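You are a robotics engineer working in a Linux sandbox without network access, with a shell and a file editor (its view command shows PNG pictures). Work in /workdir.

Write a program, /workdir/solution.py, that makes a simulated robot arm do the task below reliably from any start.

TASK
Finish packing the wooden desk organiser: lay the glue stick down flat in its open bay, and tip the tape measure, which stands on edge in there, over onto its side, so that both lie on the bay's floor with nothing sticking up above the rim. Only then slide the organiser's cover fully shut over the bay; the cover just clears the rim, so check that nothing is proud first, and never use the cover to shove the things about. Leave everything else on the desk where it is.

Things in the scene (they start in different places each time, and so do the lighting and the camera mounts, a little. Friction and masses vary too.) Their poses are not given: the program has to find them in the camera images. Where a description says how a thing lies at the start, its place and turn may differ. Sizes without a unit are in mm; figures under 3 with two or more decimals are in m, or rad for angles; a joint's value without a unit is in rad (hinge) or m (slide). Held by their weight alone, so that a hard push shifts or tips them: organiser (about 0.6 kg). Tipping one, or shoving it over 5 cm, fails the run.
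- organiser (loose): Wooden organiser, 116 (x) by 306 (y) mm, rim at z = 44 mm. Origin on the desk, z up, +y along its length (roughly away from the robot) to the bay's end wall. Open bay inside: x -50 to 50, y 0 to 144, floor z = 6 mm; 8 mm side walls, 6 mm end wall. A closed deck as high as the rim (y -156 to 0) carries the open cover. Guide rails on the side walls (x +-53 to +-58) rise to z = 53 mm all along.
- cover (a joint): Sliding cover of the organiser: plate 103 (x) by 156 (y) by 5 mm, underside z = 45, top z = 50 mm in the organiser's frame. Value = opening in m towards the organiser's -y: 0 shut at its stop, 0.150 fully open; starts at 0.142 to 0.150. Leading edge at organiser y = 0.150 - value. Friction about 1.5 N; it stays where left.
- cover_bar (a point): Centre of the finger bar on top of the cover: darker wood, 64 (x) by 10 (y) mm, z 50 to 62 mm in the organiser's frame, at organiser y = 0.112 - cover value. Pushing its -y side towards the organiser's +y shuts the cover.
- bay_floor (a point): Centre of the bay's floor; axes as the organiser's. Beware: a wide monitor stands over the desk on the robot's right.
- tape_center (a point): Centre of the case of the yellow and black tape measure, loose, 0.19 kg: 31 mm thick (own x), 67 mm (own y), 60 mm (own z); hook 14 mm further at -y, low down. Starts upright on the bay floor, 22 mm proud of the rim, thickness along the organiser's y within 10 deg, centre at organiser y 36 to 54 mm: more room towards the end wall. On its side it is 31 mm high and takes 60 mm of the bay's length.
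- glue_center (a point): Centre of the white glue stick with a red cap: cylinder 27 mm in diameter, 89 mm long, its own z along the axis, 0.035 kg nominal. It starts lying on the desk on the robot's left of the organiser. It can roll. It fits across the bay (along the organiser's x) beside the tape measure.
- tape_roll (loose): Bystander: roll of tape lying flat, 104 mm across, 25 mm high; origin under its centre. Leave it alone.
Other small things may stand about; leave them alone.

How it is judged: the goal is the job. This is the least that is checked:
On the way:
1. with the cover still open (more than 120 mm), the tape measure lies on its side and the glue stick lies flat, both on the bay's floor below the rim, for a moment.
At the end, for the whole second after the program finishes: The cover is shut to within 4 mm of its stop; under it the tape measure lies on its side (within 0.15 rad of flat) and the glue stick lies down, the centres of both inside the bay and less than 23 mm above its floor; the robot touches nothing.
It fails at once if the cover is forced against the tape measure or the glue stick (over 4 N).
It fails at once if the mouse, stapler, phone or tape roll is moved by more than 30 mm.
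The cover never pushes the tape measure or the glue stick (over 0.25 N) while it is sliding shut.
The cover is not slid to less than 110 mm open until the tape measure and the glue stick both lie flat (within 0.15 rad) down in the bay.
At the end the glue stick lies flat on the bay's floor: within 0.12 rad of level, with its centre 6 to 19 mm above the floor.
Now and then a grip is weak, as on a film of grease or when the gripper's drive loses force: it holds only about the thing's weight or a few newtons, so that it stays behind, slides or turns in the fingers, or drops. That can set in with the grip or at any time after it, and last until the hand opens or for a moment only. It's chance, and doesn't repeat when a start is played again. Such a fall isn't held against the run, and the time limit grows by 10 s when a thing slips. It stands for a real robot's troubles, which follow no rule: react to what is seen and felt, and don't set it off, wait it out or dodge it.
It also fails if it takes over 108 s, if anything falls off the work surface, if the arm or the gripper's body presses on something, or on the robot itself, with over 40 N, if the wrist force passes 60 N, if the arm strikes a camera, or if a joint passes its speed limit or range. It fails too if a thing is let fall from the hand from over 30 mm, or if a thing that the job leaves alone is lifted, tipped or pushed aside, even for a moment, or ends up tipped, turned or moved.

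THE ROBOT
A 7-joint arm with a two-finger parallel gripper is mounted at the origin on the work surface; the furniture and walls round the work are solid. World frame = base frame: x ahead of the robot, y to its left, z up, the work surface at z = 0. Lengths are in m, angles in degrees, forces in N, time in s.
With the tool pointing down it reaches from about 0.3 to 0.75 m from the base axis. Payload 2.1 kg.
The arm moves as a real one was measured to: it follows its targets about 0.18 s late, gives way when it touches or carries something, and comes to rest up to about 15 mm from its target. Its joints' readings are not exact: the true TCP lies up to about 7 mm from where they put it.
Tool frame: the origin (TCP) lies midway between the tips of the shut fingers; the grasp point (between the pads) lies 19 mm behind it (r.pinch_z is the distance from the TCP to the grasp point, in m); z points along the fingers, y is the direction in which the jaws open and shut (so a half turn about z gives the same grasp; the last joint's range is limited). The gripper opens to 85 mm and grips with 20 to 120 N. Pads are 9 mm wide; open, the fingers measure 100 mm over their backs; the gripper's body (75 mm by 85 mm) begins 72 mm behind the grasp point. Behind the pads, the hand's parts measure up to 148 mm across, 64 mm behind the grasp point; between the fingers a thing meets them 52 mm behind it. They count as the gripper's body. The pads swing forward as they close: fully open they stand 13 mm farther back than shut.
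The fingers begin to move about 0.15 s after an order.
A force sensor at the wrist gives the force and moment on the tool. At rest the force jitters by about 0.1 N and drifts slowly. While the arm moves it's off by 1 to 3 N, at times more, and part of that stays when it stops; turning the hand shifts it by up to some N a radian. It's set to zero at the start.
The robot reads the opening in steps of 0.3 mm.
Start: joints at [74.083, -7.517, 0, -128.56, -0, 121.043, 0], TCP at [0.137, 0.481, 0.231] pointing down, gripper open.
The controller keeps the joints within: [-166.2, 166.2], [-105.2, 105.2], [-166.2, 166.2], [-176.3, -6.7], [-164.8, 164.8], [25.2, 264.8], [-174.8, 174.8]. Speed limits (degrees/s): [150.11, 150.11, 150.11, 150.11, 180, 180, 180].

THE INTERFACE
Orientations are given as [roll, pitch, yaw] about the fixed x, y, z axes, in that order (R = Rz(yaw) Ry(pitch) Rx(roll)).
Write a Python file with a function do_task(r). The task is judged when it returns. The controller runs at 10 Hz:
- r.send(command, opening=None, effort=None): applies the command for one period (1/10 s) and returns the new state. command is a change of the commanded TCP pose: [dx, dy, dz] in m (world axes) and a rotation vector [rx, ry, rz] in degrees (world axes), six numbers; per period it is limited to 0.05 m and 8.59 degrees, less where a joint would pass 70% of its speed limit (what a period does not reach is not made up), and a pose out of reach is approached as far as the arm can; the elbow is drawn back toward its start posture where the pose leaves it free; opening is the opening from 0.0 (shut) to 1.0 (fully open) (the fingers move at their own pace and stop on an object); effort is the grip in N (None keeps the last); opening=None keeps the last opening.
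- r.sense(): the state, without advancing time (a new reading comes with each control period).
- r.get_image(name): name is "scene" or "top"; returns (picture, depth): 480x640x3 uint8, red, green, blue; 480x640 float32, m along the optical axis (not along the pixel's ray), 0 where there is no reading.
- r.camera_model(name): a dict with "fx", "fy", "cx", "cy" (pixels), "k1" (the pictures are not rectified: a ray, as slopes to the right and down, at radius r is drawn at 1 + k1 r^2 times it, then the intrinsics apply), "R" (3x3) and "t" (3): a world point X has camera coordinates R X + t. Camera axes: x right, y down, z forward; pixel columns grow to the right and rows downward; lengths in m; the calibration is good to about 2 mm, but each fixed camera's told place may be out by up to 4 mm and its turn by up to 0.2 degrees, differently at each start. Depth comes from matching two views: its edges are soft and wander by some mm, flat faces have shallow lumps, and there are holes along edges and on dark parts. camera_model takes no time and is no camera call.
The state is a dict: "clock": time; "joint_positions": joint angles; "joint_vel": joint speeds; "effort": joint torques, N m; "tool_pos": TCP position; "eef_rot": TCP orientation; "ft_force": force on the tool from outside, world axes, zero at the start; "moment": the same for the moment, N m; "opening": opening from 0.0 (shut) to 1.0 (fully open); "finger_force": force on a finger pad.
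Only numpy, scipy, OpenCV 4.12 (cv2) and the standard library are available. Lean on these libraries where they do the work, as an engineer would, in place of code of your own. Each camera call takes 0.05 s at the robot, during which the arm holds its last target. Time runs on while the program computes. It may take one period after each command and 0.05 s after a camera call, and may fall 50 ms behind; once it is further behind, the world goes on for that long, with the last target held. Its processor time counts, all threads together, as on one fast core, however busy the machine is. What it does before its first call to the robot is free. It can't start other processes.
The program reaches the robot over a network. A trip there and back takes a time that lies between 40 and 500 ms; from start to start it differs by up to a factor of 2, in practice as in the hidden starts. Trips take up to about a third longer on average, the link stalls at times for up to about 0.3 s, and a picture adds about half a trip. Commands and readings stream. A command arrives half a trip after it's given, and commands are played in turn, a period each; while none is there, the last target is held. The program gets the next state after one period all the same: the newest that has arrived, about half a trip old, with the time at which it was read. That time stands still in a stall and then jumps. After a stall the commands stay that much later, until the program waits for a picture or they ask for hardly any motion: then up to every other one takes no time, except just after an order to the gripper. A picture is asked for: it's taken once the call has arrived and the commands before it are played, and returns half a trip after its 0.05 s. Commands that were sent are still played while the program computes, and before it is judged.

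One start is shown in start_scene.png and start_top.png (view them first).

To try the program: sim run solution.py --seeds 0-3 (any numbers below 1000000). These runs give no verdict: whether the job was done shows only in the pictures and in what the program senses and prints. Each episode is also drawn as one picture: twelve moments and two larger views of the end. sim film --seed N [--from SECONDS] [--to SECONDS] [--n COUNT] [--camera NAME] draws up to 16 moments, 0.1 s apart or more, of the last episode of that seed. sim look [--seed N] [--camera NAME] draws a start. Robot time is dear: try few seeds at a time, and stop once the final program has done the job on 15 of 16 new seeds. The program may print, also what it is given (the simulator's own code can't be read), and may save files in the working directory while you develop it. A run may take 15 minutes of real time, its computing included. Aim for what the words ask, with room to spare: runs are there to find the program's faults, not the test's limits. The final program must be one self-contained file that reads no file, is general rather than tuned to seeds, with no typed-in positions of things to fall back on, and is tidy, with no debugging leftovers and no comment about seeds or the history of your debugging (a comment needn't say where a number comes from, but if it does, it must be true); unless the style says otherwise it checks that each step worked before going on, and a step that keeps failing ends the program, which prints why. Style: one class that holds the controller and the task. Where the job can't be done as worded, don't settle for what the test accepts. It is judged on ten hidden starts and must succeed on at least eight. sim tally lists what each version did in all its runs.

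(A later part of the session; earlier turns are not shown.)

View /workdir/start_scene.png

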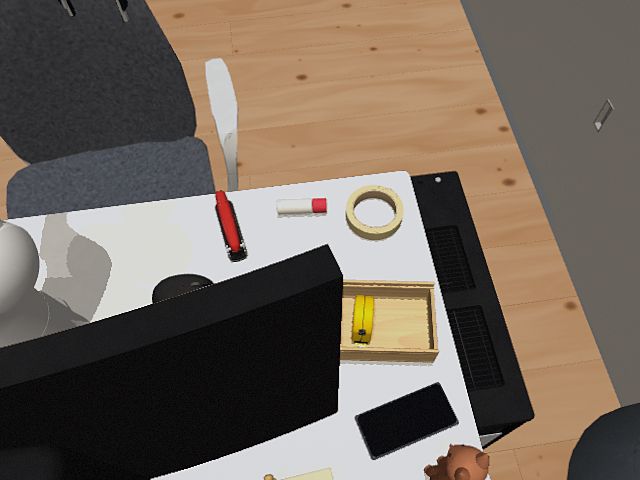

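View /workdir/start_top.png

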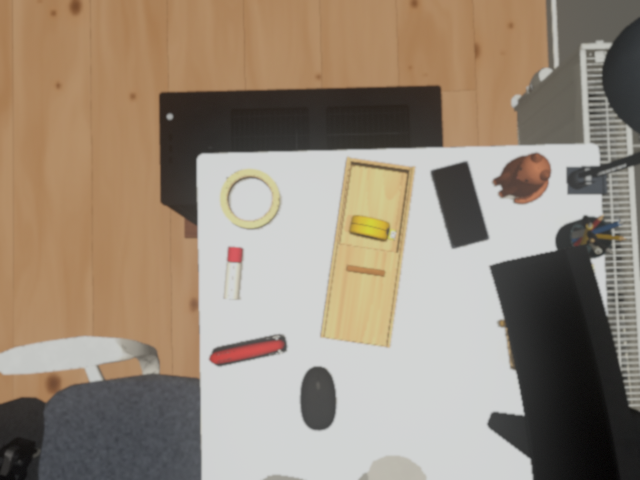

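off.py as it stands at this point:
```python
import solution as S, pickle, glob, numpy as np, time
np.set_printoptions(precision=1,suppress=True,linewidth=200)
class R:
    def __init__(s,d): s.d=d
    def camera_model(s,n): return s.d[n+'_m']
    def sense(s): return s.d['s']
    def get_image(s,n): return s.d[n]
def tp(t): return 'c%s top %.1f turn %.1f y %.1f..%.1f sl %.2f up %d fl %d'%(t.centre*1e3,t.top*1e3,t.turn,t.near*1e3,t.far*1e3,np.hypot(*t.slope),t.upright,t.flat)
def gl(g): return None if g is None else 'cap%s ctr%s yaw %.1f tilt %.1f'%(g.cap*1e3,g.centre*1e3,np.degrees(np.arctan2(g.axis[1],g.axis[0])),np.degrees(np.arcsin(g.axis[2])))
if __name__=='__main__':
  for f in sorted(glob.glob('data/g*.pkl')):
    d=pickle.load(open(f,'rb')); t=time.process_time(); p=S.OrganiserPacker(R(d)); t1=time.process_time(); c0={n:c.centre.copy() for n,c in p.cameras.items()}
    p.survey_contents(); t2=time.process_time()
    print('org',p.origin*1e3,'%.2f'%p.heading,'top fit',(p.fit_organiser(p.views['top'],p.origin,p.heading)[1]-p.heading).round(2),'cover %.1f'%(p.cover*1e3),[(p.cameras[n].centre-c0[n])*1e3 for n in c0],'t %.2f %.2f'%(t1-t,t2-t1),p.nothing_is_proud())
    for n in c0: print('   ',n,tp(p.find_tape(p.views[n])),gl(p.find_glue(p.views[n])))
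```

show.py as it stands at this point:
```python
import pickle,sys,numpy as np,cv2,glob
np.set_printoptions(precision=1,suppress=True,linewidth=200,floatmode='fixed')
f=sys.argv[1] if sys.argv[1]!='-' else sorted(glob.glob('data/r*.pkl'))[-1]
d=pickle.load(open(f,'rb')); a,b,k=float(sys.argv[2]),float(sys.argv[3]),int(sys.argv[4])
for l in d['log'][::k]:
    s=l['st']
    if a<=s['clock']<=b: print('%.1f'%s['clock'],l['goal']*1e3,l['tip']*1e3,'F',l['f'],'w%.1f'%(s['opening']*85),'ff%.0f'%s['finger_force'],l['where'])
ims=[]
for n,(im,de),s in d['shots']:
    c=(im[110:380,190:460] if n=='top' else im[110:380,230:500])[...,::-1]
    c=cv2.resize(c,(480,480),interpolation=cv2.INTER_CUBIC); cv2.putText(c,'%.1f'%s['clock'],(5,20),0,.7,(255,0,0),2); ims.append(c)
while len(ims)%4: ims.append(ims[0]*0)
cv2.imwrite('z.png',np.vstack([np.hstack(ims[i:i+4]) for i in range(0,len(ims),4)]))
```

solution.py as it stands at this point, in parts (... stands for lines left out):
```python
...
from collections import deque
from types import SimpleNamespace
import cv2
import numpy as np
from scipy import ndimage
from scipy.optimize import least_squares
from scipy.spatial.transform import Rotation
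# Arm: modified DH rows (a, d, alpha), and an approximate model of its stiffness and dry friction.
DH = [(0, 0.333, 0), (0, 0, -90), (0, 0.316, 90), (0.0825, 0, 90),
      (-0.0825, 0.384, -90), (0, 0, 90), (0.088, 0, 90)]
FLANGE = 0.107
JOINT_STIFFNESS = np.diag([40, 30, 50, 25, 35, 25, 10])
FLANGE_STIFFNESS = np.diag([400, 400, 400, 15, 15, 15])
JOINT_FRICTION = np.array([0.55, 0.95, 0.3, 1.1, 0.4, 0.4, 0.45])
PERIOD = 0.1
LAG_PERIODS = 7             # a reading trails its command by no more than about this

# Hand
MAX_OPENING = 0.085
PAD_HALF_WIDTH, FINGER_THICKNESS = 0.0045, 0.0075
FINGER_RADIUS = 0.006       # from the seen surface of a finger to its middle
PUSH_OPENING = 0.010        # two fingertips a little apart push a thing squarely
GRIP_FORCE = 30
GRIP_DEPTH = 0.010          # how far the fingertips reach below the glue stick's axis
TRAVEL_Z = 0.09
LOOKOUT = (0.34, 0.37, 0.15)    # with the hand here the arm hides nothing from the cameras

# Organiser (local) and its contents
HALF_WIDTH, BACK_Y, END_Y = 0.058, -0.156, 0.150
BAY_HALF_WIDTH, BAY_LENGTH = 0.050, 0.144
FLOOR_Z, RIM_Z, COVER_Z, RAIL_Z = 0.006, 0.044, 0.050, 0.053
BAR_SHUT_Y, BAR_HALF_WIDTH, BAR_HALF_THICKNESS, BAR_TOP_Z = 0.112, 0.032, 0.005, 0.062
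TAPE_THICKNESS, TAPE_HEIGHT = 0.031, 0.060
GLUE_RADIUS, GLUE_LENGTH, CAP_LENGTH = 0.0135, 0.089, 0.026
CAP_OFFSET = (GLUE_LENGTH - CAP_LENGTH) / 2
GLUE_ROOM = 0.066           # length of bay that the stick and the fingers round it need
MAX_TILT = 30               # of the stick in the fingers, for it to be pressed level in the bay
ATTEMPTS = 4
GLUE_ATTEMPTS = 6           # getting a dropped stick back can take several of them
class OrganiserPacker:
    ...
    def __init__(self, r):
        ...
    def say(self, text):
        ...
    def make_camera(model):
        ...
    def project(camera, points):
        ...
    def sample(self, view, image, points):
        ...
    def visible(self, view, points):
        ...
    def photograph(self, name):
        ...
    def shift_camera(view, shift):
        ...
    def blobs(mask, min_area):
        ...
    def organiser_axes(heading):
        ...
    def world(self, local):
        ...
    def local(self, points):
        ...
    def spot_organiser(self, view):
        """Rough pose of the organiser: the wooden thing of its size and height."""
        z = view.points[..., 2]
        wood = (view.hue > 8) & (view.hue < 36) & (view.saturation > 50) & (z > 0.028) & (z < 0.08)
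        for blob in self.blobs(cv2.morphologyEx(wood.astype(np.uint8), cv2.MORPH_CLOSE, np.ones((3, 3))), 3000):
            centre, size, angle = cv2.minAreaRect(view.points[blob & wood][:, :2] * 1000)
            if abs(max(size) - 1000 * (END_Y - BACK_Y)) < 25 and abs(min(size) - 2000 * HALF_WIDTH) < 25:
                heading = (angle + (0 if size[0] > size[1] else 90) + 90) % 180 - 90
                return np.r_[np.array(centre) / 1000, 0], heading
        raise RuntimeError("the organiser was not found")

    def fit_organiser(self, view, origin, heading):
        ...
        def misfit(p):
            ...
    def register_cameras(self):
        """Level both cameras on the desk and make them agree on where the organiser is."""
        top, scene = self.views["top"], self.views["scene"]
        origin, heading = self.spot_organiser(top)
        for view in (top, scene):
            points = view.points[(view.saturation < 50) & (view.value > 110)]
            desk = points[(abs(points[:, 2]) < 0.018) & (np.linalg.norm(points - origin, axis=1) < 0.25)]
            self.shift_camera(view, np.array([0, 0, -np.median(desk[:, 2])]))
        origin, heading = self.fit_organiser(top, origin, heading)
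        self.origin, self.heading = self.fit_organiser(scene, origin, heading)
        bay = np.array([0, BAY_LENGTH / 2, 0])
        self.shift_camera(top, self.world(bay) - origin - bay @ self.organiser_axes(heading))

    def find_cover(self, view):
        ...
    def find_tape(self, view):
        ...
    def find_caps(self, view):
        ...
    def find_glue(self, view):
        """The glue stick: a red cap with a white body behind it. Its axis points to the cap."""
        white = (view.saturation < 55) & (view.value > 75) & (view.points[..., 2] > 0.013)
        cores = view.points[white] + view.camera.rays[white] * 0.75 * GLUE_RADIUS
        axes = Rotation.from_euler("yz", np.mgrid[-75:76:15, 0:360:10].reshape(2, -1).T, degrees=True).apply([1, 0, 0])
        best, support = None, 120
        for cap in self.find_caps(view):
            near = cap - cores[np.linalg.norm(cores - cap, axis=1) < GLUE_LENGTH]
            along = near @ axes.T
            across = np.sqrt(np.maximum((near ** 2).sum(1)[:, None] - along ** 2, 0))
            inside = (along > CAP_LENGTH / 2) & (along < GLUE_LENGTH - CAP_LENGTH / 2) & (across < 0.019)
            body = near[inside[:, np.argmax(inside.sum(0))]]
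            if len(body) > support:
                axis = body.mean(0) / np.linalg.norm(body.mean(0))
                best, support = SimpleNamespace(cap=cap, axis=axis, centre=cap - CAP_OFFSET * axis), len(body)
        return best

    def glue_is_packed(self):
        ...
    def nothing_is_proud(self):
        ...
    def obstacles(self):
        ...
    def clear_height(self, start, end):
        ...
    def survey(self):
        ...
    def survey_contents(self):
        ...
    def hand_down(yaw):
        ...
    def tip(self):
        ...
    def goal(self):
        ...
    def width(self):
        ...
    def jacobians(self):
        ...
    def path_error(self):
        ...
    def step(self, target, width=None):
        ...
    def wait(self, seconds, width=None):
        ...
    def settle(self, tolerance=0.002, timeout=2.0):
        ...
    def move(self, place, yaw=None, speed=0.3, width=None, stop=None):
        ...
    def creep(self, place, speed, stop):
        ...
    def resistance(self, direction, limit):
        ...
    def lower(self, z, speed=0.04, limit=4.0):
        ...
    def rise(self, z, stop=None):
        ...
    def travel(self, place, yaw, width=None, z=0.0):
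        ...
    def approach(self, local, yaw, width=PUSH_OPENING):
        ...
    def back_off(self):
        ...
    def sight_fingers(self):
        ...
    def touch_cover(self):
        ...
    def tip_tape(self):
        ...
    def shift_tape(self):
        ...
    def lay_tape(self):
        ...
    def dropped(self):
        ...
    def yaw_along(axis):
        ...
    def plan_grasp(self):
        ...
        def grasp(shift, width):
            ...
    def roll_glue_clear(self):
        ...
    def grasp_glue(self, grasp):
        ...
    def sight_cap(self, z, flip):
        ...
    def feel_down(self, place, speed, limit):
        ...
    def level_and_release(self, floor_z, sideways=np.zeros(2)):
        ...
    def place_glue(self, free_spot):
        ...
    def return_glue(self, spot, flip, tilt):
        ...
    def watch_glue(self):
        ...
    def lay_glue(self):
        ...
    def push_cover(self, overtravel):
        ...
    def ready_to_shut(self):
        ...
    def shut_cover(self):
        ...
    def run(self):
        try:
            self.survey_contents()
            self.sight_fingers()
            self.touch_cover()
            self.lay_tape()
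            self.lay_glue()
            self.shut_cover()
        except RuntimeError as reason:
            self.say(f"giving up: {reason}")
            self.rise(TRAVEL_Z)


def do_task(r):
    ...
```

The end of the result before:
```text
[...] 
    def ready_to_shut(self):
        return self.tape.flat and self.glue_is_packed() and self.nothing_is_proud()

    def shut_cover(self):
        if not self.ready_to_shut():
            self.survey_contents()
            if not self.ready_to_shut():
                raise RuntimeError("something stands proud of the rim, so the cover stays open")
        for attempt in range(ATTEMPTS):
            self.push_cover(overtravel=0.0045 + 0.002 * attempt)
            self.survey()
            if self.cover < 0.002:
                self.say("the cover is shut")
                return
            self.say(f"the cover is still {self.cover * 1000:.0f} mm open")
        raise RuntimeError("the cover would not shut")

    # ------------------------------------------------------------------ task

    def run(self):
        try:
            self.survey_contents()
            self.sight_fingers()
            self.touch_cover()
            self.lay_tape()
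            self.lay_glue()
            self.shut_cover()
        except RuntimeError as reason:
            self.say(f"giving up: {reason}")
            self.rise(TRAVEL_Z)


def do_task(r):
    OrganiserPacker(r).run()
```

```bash
cd /workdir; cp solution.py prev.py; python3 - <<'E'
s=open('solution.py').read()
def rep(a,b):
    global s
    assert s.count(a)==1,a
    s=s.replace(a,b)
rep('''        origin, heading = self.spot_organiser(top)
        for view in (top, scene):
            points = view.points[(view.saturation < 50) & (view.value > 110)]
            desk = points[(abs(points[:, 2]) < 0.018) & (np.linalg.norm(points - origin, axis=1) < 0.25)]
            self.shift_camera(view, np.array([0, 0, -np.median(desk[:, 2])]))
        origin, heading = self.fit_organiser(top, origin, heading)
''','''        for view in (top, scene):
            x, _, z = view.points[(view.saturation < 50) & (view.value > 110)].T
            self.shift_camera(view, np.array([0, 0, -np.median(z[(abs(z) < 0.018) & (x > NEAREST_REACH)])]))
        origin, heading = self.fit_organiser(top, *self.spot_organiser(top))
''')
rep("(z > 0.028) & (z < 0.08)","(z > 0.033) & (z < 0.08)")
rep("PERIOD = 0.1\n","NEAREST_REACH = 0.3\nPERIOD = 0.1\n")
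rep("TRAVEL_Z = 0.09\n","RETREAT_Z = 0.09\n"); rep("self.rise(TRAVEL_Z)","self.rise(RETREAT_Z)")
rep('''        axes = Rotation.from_euler("yz", np.mgrid[-75:76:15, 0:360:10].reshape(2, -1).T, degrees=True).apply([1, 0, 0])
''','''        tilts_and_turns = np.mgrid[-75:76:15, 0:360:10].reshape(2, -1).T
        axes = Rotation.from_euler("yz", tilts_and_turns, degrees=True).apply([1, 0, 0])
''')
open('solution.py','w').write(s)
from off import *
import prev
seen=set()
for f in sorted(glob.glob('data/r*.pkl')):
    d=pickle.load(open(f,'rb')); sh=d['shots']; k=round(d['top_m']['t'][0],5)
    if k in seen: continue
    seen.add(k)
    dd=dict(top=sh[0][1],scene=sh[1][1],top_m=d['top_m'],scene_m=d['scene_m'],s=sh[0][2])
    p=S.OrganiserPacker(R(dd)); p.survey_contents(); q=prev.OrganiserPacker(R(dd)); q.survey_contents(); g=p.plan_grasp()
    print((p.origin-q.origin)*1e3,[round((p.cameras[n].centre-q.cameras[n].centre)[2]*1e3,1) for n in p.cameras],(p.glue.centre-q.glue.centre)*1e3,g.crowding,g.width,(g.point-p.glue.centre)[:2]*1e3)
E
sim run solution.py --seeds 100-107
```

```text
[0.1 0.1 0. ] [np.float64(-0.1), np.float64(0.1)] [ 0.1  0.1 -0.1] 0 0.048 [0. 0.]
[-0. -0.  0.] [np.float64(0.1), np.float64(-0.0)] [-0.   0.   0.1] 0 0.048 [0. 0.]
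[-0.  -0.1  0. ] [np.float64(-0.2), np.float64(-0.2)] [-0.  -0.1 -0.2] 0 0.048 [0. 0.]
[0.  0.1 0. ] [np.float64(0.1), np.float64(0.1)] [-0.1  0.   0.1] 0 0.048 [0. 0.]
[-0. -0.  0.] [np.float64(0.1), np.float64(0.0)] [ 0.  -0.   0.1] 0 0.048 [0. 0.]
[0. 0. 0.] [np.float64(0.1), np.float64(0.0)] [0.  0.  0.1] 0 0.048 [0. 0.]
[-0. -0.  0.] [np.float64(0.0), np.float64(-0.0)] [-0. -0.  0.] 0 0.048 [0. 0.]
[-0. -0.  0.] [np.float64(-0.0), np.float64(-0.1)] [-0.1 -0.  -0. ] 0 0.048 [0. 0.]
[0. 0. 0.] [np.float64(-0.1), np.float64(0.1)] [ 0.   0.1 -0.1] 0 0.048 [0. 0.]
[-0. -0.  0.] [np.float64(0.2), np.float64(-0.0)] [-0.1  0.   0.2] 0 0.048 [0. 0.]
[-0. -0.  0.] [np.float64(0.1), np.float64(-0.2)] [-0.  -0.1  0.1] 0 0.048 [0. 0.]
[-0. -0.  0.] [np.float64(0.0), np.float64(-0.0)] [-0. -0.  0.] 0 0.048 [0. 0.]
[-0.  -0.1  0. ] [np.float64(-0.0), np.float64(-0.1)] [-0.  -0.1 -0. ] 0 0.048 [0. 0.]
[0. 0. 0.] [np.float64(-0.2), np.float64(0.0)] [ 0.   0.  -0.1] 0 0.048 [0. 0.]
[0. 0. 0.] [np.float64(-0.1), np.float64(0.0)] [ 0.1 -0.  -0.1] 0 0.048 [0. 0.]
[-0.  0.  0.] [np.float64(-0.1), np.float64(-0.0)] [ 0.  -0.1 -0.1] 0 0.048 [0. 0.]
[0.1 0.2 0. ] [np.float64(0.2), np.float64(0.3)] [0.  0.1 0.2] 0 0.048 [0. 0.]
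seed 100: ran (62.53 s, 0.28 s of it while the program computed)
  peaks (forces smoothed over 0.04 s; joint_speed as a share of its limit): {'wrist_N': 5.8, 'joint_speed': 0.56}
  printed:
    [ 25.7 s] the tape measure lies flat, with 76 mm free beside it
    [ 33.6 s] the grip felt weak: gripping again
    [ 46.2 s] the glue stick lies in the bay
    [ 60.3 s] the cover is shut
seed 101: ran (48.83 s, 0.07 s of it while the program computed)
  peaks (forces smoothed over 0.04 s; joint_speed as a share of its limit): {'wrist_N': 5.99, 'joint_speed': 0.52}
  printed:
    [ 15.2 s] the tape measure lies flat, with 68 mm free beside it
    [ 33.5 s] the glue stick lies in the bay
    [ 46.9 s] the cover is shut
seed 102: ran (58.68 s, 0.13 s of it while the program computed)
  peaks (forces smoothed over 0.04 s; joint_speed as a share of its limit): {'wrist_N': 6.84, 'joint_speed': 0.53}
  printed:
    [ 25.4 s] the tape measure lies flat, with 78 mm free beside it
    [ 43.4 s] the glue stick lies in the bay
    [ 56.6 s] the cover is shut
seed 103: ran (59.95 s, 0.2 s of it while the program computed)
  peaks (forces smoothed over 0.04 s; joint_speed as a share of its limit): {'wrist_N': 7.09, 'joint_speed': 0.56}
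  printed:
    [ 26.2 s] the tape measure lies flat, with 72 mm free beside it
    [ 44.0 s] the glue stick lies in the bay
    [ 57.8 s] the cover is shut
seed 104: ran (62.92 s, 0.06 s of it while the program computed)
  peaks (forces smoothed over 0.04 s; joint_speed as a share of its limit): {'wrist_N': 6.27, 'joint_speed': 0.58}
  printed:
    [ 27.3 s] the tape measure lies flat, with 74 mm free beside it
    [ 46.1 s] the glue stick lies in the bay
    [ 60.4 s] the cover is shut
seed 105: ran (60.38 s, 0.16 s of it while the program computed)
  peaks (forces smoothed over 0.04 s; joint_speed as a share of its limit): {'wrist_N': 6.26, 'joint_speed': 0.53}
  printed:
    [ 25.6 s] the tape measure lies flat, with 74 mm free beside it
    [ 45.0 s] the glue stick lies in the bay
    [ 58.4 s] the cover is shut
seed 106: ran (58.52 s, 0.17 s of it while the program computed)
  peaks (forces smoothed over 0.04 s; joint_speed as a share of its limit): {'wrist_N': 6.59, 'joint_speed': 0.52}
  printed:
    [ 24.4 s] the tape measure lies flat, with 80 mm free beside it
    [ 42.4 s] the glue stick lies in the bay
    [ 56.4 s] the cover is shut
seed 107: ran (62.05 s, 0.12 s of it while the program computed)
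  peaks (forces smoothed over 0.04 s; joint_speed as a share of its limit): {'wrist_N': 6.42, 'joint_speed': 0.55}
  printed:
    [ 25.7 s] the tape measure lies flat, with 75 mm free beside it
    [ 45.2 s] the glue stick lies in the bay
    [ 59.8 s] the cover is shut
seed 100 drawn, picture: /workdir/pics/film_49_100.png
seed 101 drawn, picture: /workdir/pics/film_49_101.png
seed 102 drawn, picture: /workdir/pics/film_49_102.png
seed 103 drawn, picture: /workdir/pics/film_49_103.png
seed 104 drawn, picture: /workdir/pics/film_49_104.png
seed 105 drawn, picture: /workdir/pics/film_49_105.png
seed 106 drawn, picture: /workdir/pics/film_49_106.png
seed 107 drawn, picture: /workdir/pics/film_49_107.png
8 run
```

```bash
cd /workdir; sim run solution.py --seeds 108-115; sim tally | tail -5; python3 - <<'E'
import cv2,glob,numpy as np
t=[]
for s in range(100,116):
    i=cv2.imread(glob.glob('pics/film_*_%d.png'%s)[0])
    a=cv2.resize(i[450:675,0:300][50:180,70:230],(295,240),interpolation=cv2.INTER_CUBIC); b=i[675:,:600][110:390,180:440]
    c=np.hstack([a[:,60:280],cv2.resize(b,(240,240))]); cv2.putText(c,str(s),(4,20),0,.7,(255,0,0),2); t.append(c)
cv2.imwrite('z.png',np.vstack([np.hstack(t[i:i+4]) for i in range(0,16,4)]))
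E
```

View /workdir/z.png

```text
seed 108: ran (63.32 s, 0.13 s of it while the program computed)
  peaks (forces smoothed over 0.04 s; joint_speed as a share of its limit): {'wrist_N': 6.27, 'joint_speed': 0.58}
  printed:
    [ 27.3 s] the tape measure lies flat, with 76 mm free beside it
    [ 47.3 s] the glue stick lies in the bay
    [ 60.9 s] the cover is shut
seed 109: ran (61.82 s, 0.12 s of it while the program computed)
  peaks (forces smoothed over 0.04 s; joint_speed as a share of its limit): {'wrist_N': 5.8, 'joint_speed': 0.58}
  printed:
    [ 27.1 s] the tape measure lies flat, with 78 mm free beside it
    [ 45.5 s] the glue stick lies in the bay
    [ 59.6 s] the cover is shut
seed 110: ran (52.26 s, 0.07 s of it while the program computed)
  peaks (forces smoothed over 0.04 s; joint_speed as a share of its limit): {'wrist_N': 5.87, 'joint_speed': 0.54}
  printed:
    [ 16.6 s] the tape measure lies flat, with 68 mm free beside it
    [ 35.7 s] the glue stick lies in the bay
    [ 50.2 s] the cover is shut
seed 111: ran (57.87 s, 0.06 s of it while the program computed)
  peaks (forces smoothed over 0.04 s; joint_speed as a share of its limit): {'wrist_N': 5.29, 'joint_speed': 0.52}
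  printed:
    [ 25.1 s] the tape measure lies flat, with 72 mm free beside it
    [ 42.2 s] the glue stick lies in the bay
    [ 55.8 s] the cover is shut
seed 112: ran (61.03 s, 0.06 s of it while the program computed)
  peaks (forces smoothed over 0.04 s; joint_speed as a share of its limit): {'wrist_N': 5.7, 'joint_speed': 0.6}
  printed:
    [ 26.3 s] the tape measure lies flat, with 75 mm free beside it
    [ 44.9 s] the glue stick lies in the bay
    [ 59.0 s] the cover is shut
seed 113: ran (54.68 s, 0.05 s of it while the program computed)
  peaks (forces smoothed over 0.04 s; joint_speed as a share of its limit): {'wrist_N': 6.19, 'joint_speed': 0.55}
  printed:
    [ 16.2 s] the tape measure lies flat, with 68 mm free beside it
    [ 36.5 s] the glue stick lies in the bay
    [ 52.3 s] the cover is shut
seed 114: ran (58.1 s, 0.2 s of it while the program computed)
  peaks (forces smoothed over 0.04 s; joint_speed as a share of its limit): {'wrist_N': 6.34, 'joint_speed': 0.54}
  printed:
    [ 24.9 s] the tape measure lies flat, with 71 mm free beside it
    [ 42.5 s] the glue stick lies in the bay
    [ 56.3 s] the cover is shut
seed 115: ran (69.31 s, 0.07 s of it while the program computed)
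  peaks (forces smoothed over 0.04 s; joint_speed as a share of its limit): {'wrist_N': 5.57, 'joint_speed': 0.52}
  printed:
    [ 25.5 s] the tape measure lies flat, with 73 mm free beside it
    [ 34.1 s] the glue stick is not in place
    [ 52.6 s] the glue stick lies in the bay
    [ 67.2 s] the cover is shut
seed 108 drawn, picture: /workdir/pics/film_57_108.png
seed 109 drawn, picture: /workdir/pics/film_57_109.png
seed 110 drawn, picture: /workdir/pics/film_57_110.png
seed 111 drawn, picture: /workdir/pics/film_57_111.png
seed 112 drawn, picture: /workdir/pics/film_57_112.png
seed 113 drawn, picture: /workdir/pics/film_57_113.png
seed 114 drawn, picture: /workdir/pics/film_57_114.png
seed 115 drawn, picture: /workdir/pics/film_57_115.png
8 run
version 18, dev1.py: 1 runs, on seeds 14; peak wrist force 12 N, highest fall 0 mm, largest shift of a thing to be left alone 0 mm
version 19, dev3.py: 1 runs, on seeds 12; peak wrist force 16 N, highest fall 0 mm, largest shift of a thing to be left alone 0 mm
version 20, dev2.py: 1 runs, on seeds 12; peak wrist force 19 N, highest fall 0 mm, largest shift of a thing to be left alone 0 mm
version 21, dev.py: 3 runs, on seeds 9,15-16; peak wrist force 8 N, highest fall 0 mm, largest shift of a thing to be left alone 0 mm
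version 22, solution.py as it stands: 16 runs, on seeds 100-115; peak wrist force 7 N, highest fall 3 mm, largest shift of a thing to be left alone 0 mm
```

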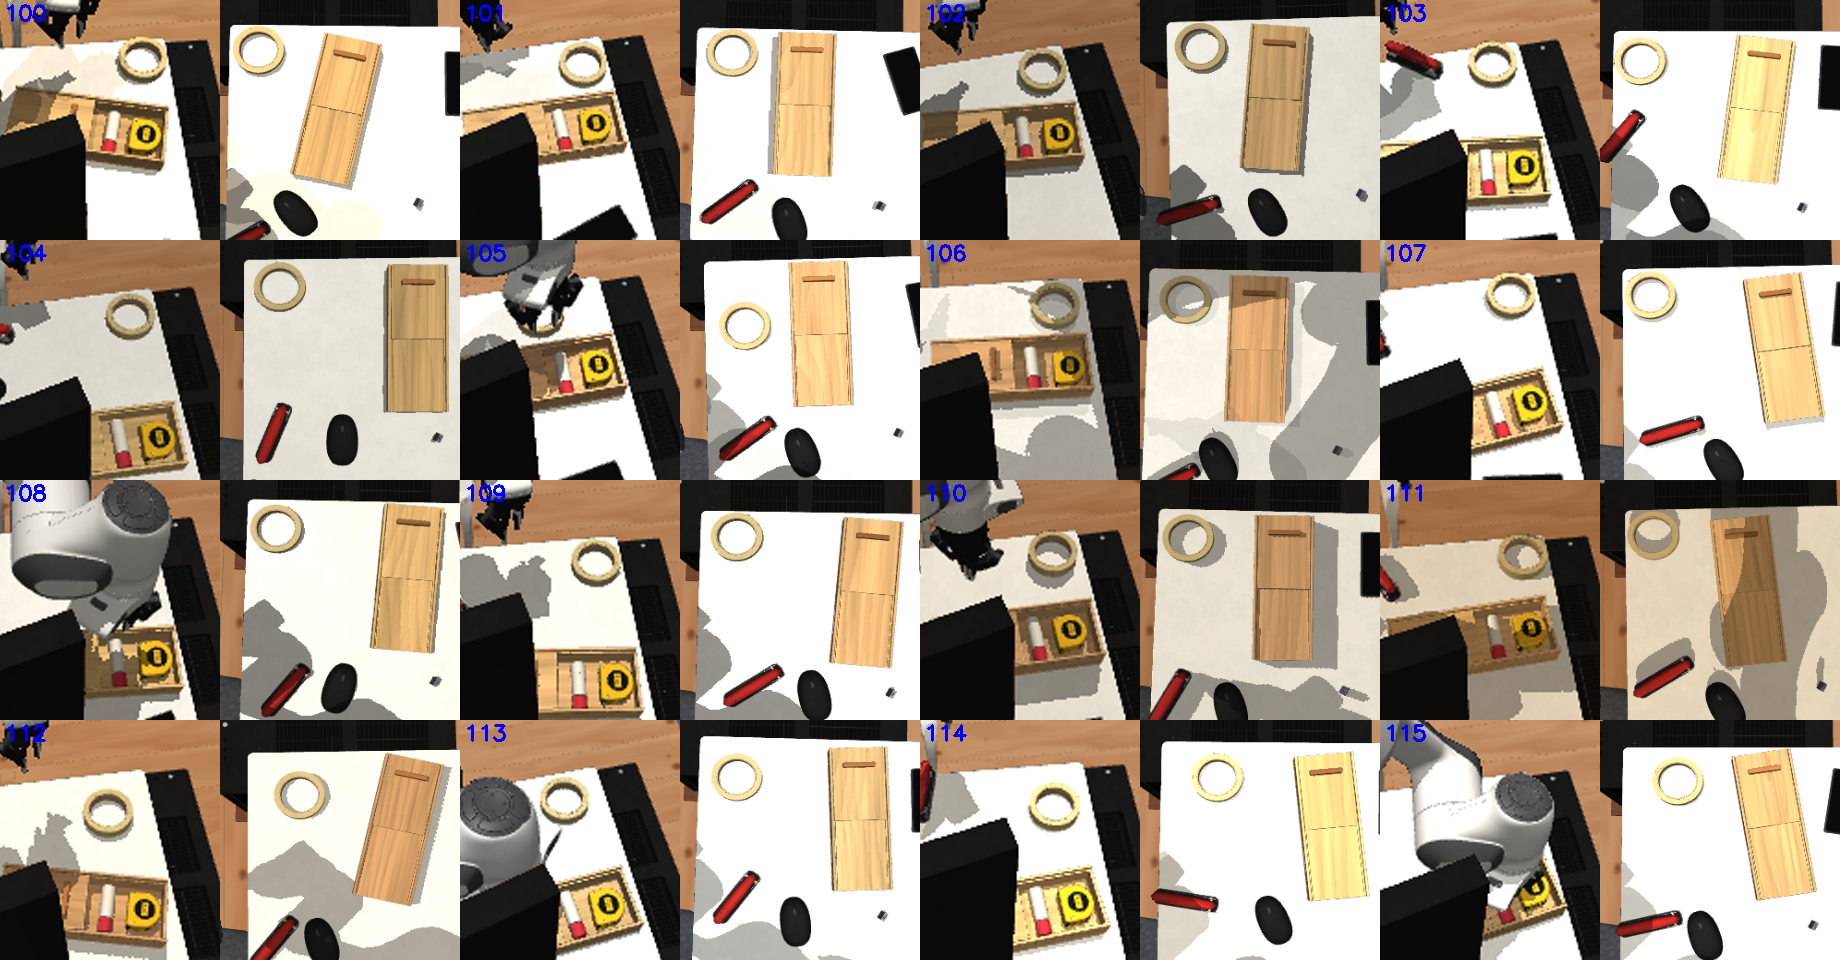

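```bash
cd /workdir; sim film --seed 115 --from 30.5 --to 34.5 --n 8 --camera scene; cp pics/part_115_0.png a.png 2>/dev/null; sim film --seed 115 --from 49 --to 56 --n 4 --camera scene; ls -t pics | head -4; sim tally | cut -c1-170; rm -f dev*.py o?.txt prev.py
```

```text
picture: /workdir/pics/part_1_115.png
picture: /workdir/pics/part_2_115.png
part_2_115.png
part_1_115.png
film_57_115.png
film_57_114.png
versions 1-10: 28 runs
version 11, dev0.py: 1 runs, on seeds 11; peak wrist force 5 N, highest fall 27 mm, largest shift of a thing to be left alone 0 mm
version 12, dev1.py: 1 runs, on seeds 12; peak wrist force 9 N, highest fall 12 mm, largest shift of a thing to be left alone 0 mm
version 13, dev3.py: 1 runs, on seeds 14; peak wrist force 18 N, highest fall 8 mm, largest shift of a thing to be left alone 0 mm
version 14, dev2.py: 1 runs, on seeds 13; peak wrist force 13 N, highest fall 0 mm, largest shift of a thing to be left alone 0 mm
version 15, dev2.py: 1 runs, on seeds 12; peak wrist force 5 N, highest fall 0 mm, largest shift of a thing to be left alone 0 mm
version 16, dev3.py: 1 runs, on seeds 12; peak wrist force 5 N, highest fall 0 mm, largest shift of a thing to be left alone 0 mm
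version 17, dev0.py: 1 runs, on seeds 13; peak wrist force 11 N, highest fall 35 mm, largest shift of a thing to be left alone 0 mm
version 18, dev1.py: 1 runs, on seeds 14; peak wrist force 12 N, highest fall 0 mm, largest shift of a thing to be left alone 0 mm
version 19, dev3.py: 1 runs, on seeds 12; peak wrist force 16 N, highest fall 0 mm, largest shift of a thing to be left alone 0 mm
version 20, dev2.py: 1 runs, on seeds 12; peak wrist force 19 N, highest fall 0 mm, largest shift of a thing to be left alone 0 mm
version 21, dev.py: 3 runs, on seeds 9,15-16; peak wrist force 8 N, highest fall 0 mm, largest shift of a thing to be left alone 0 mm
version 22, solution.py as it stands: 16 runs, on seeds 100-115; peak wrist force 7 N, highest fall 3 mm, largest shift of a thing to be left alone 0 mm
```

View /workdir/pics/part_1_115.png

View /workdir/pics/part_2_115.png

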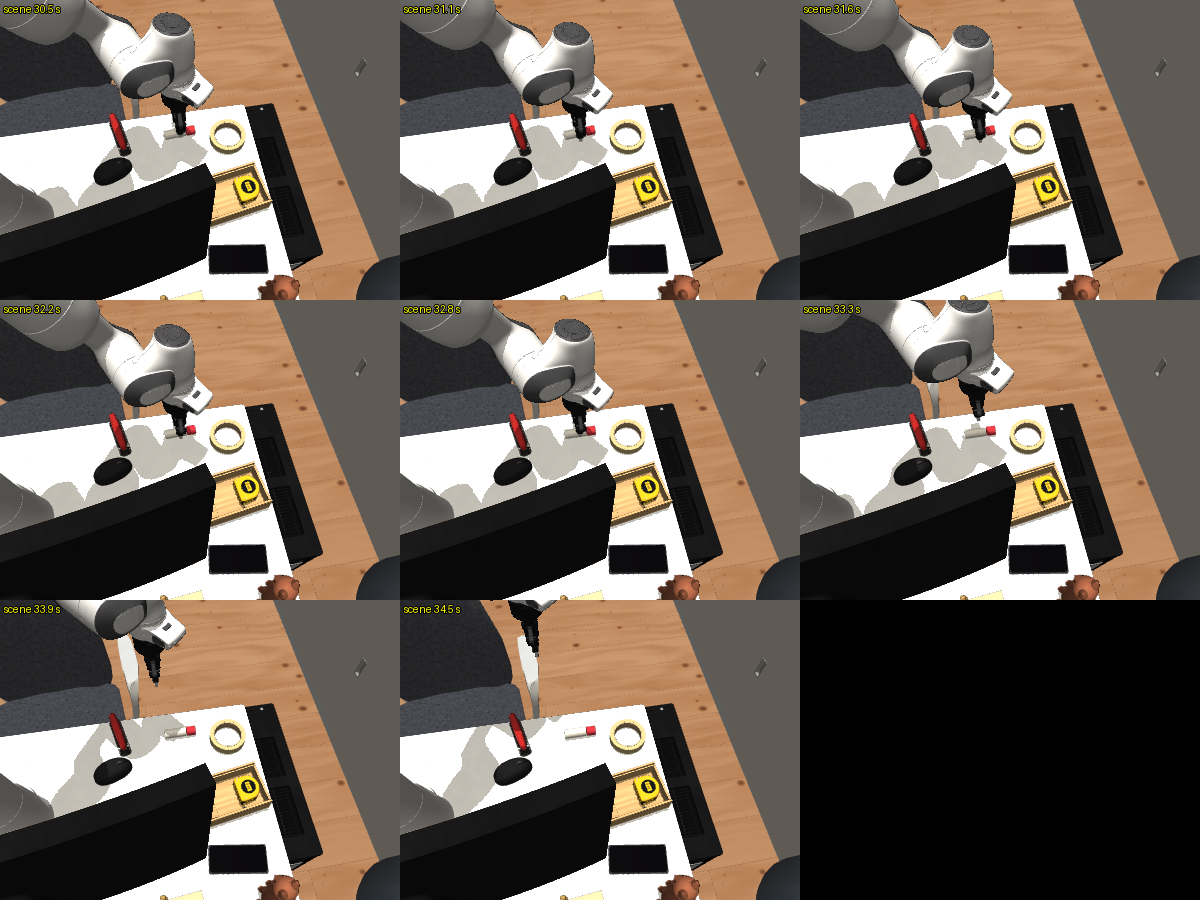

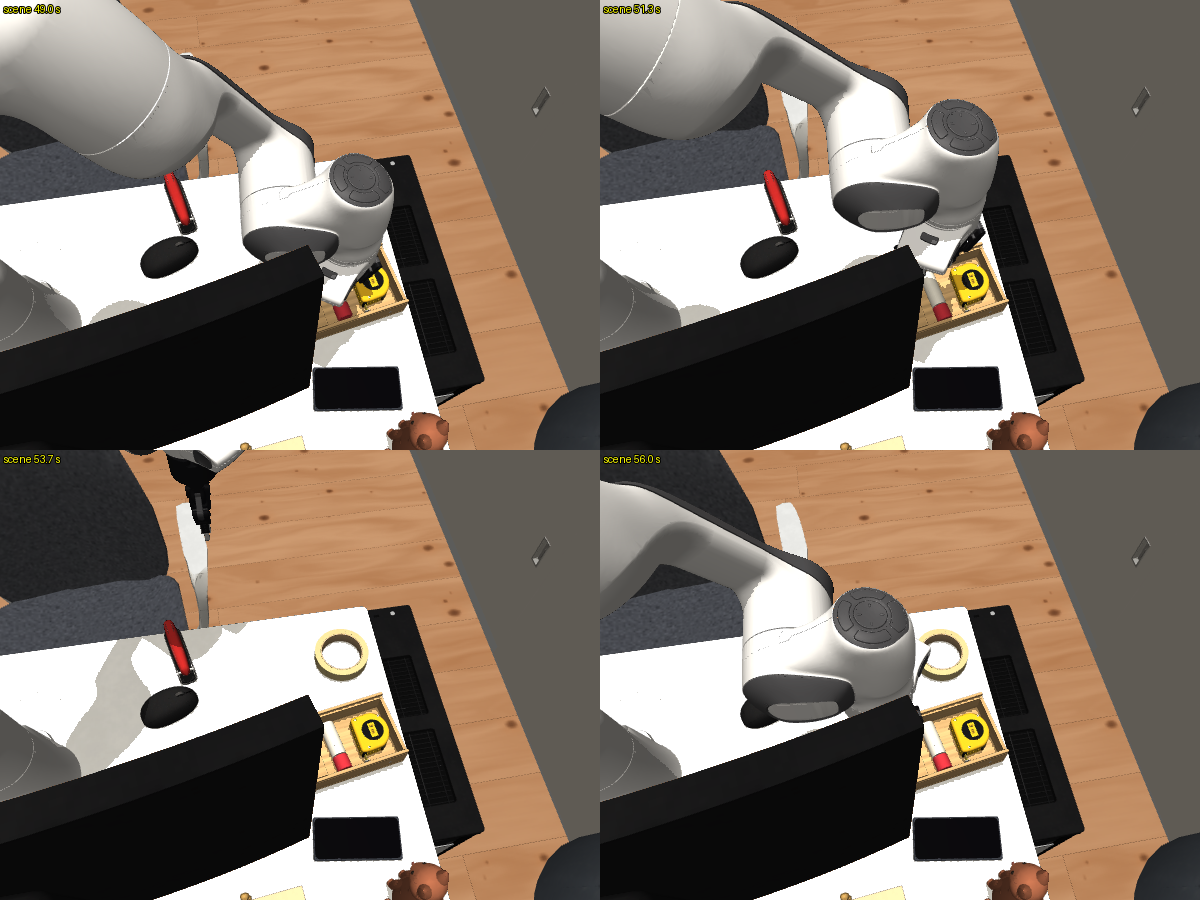

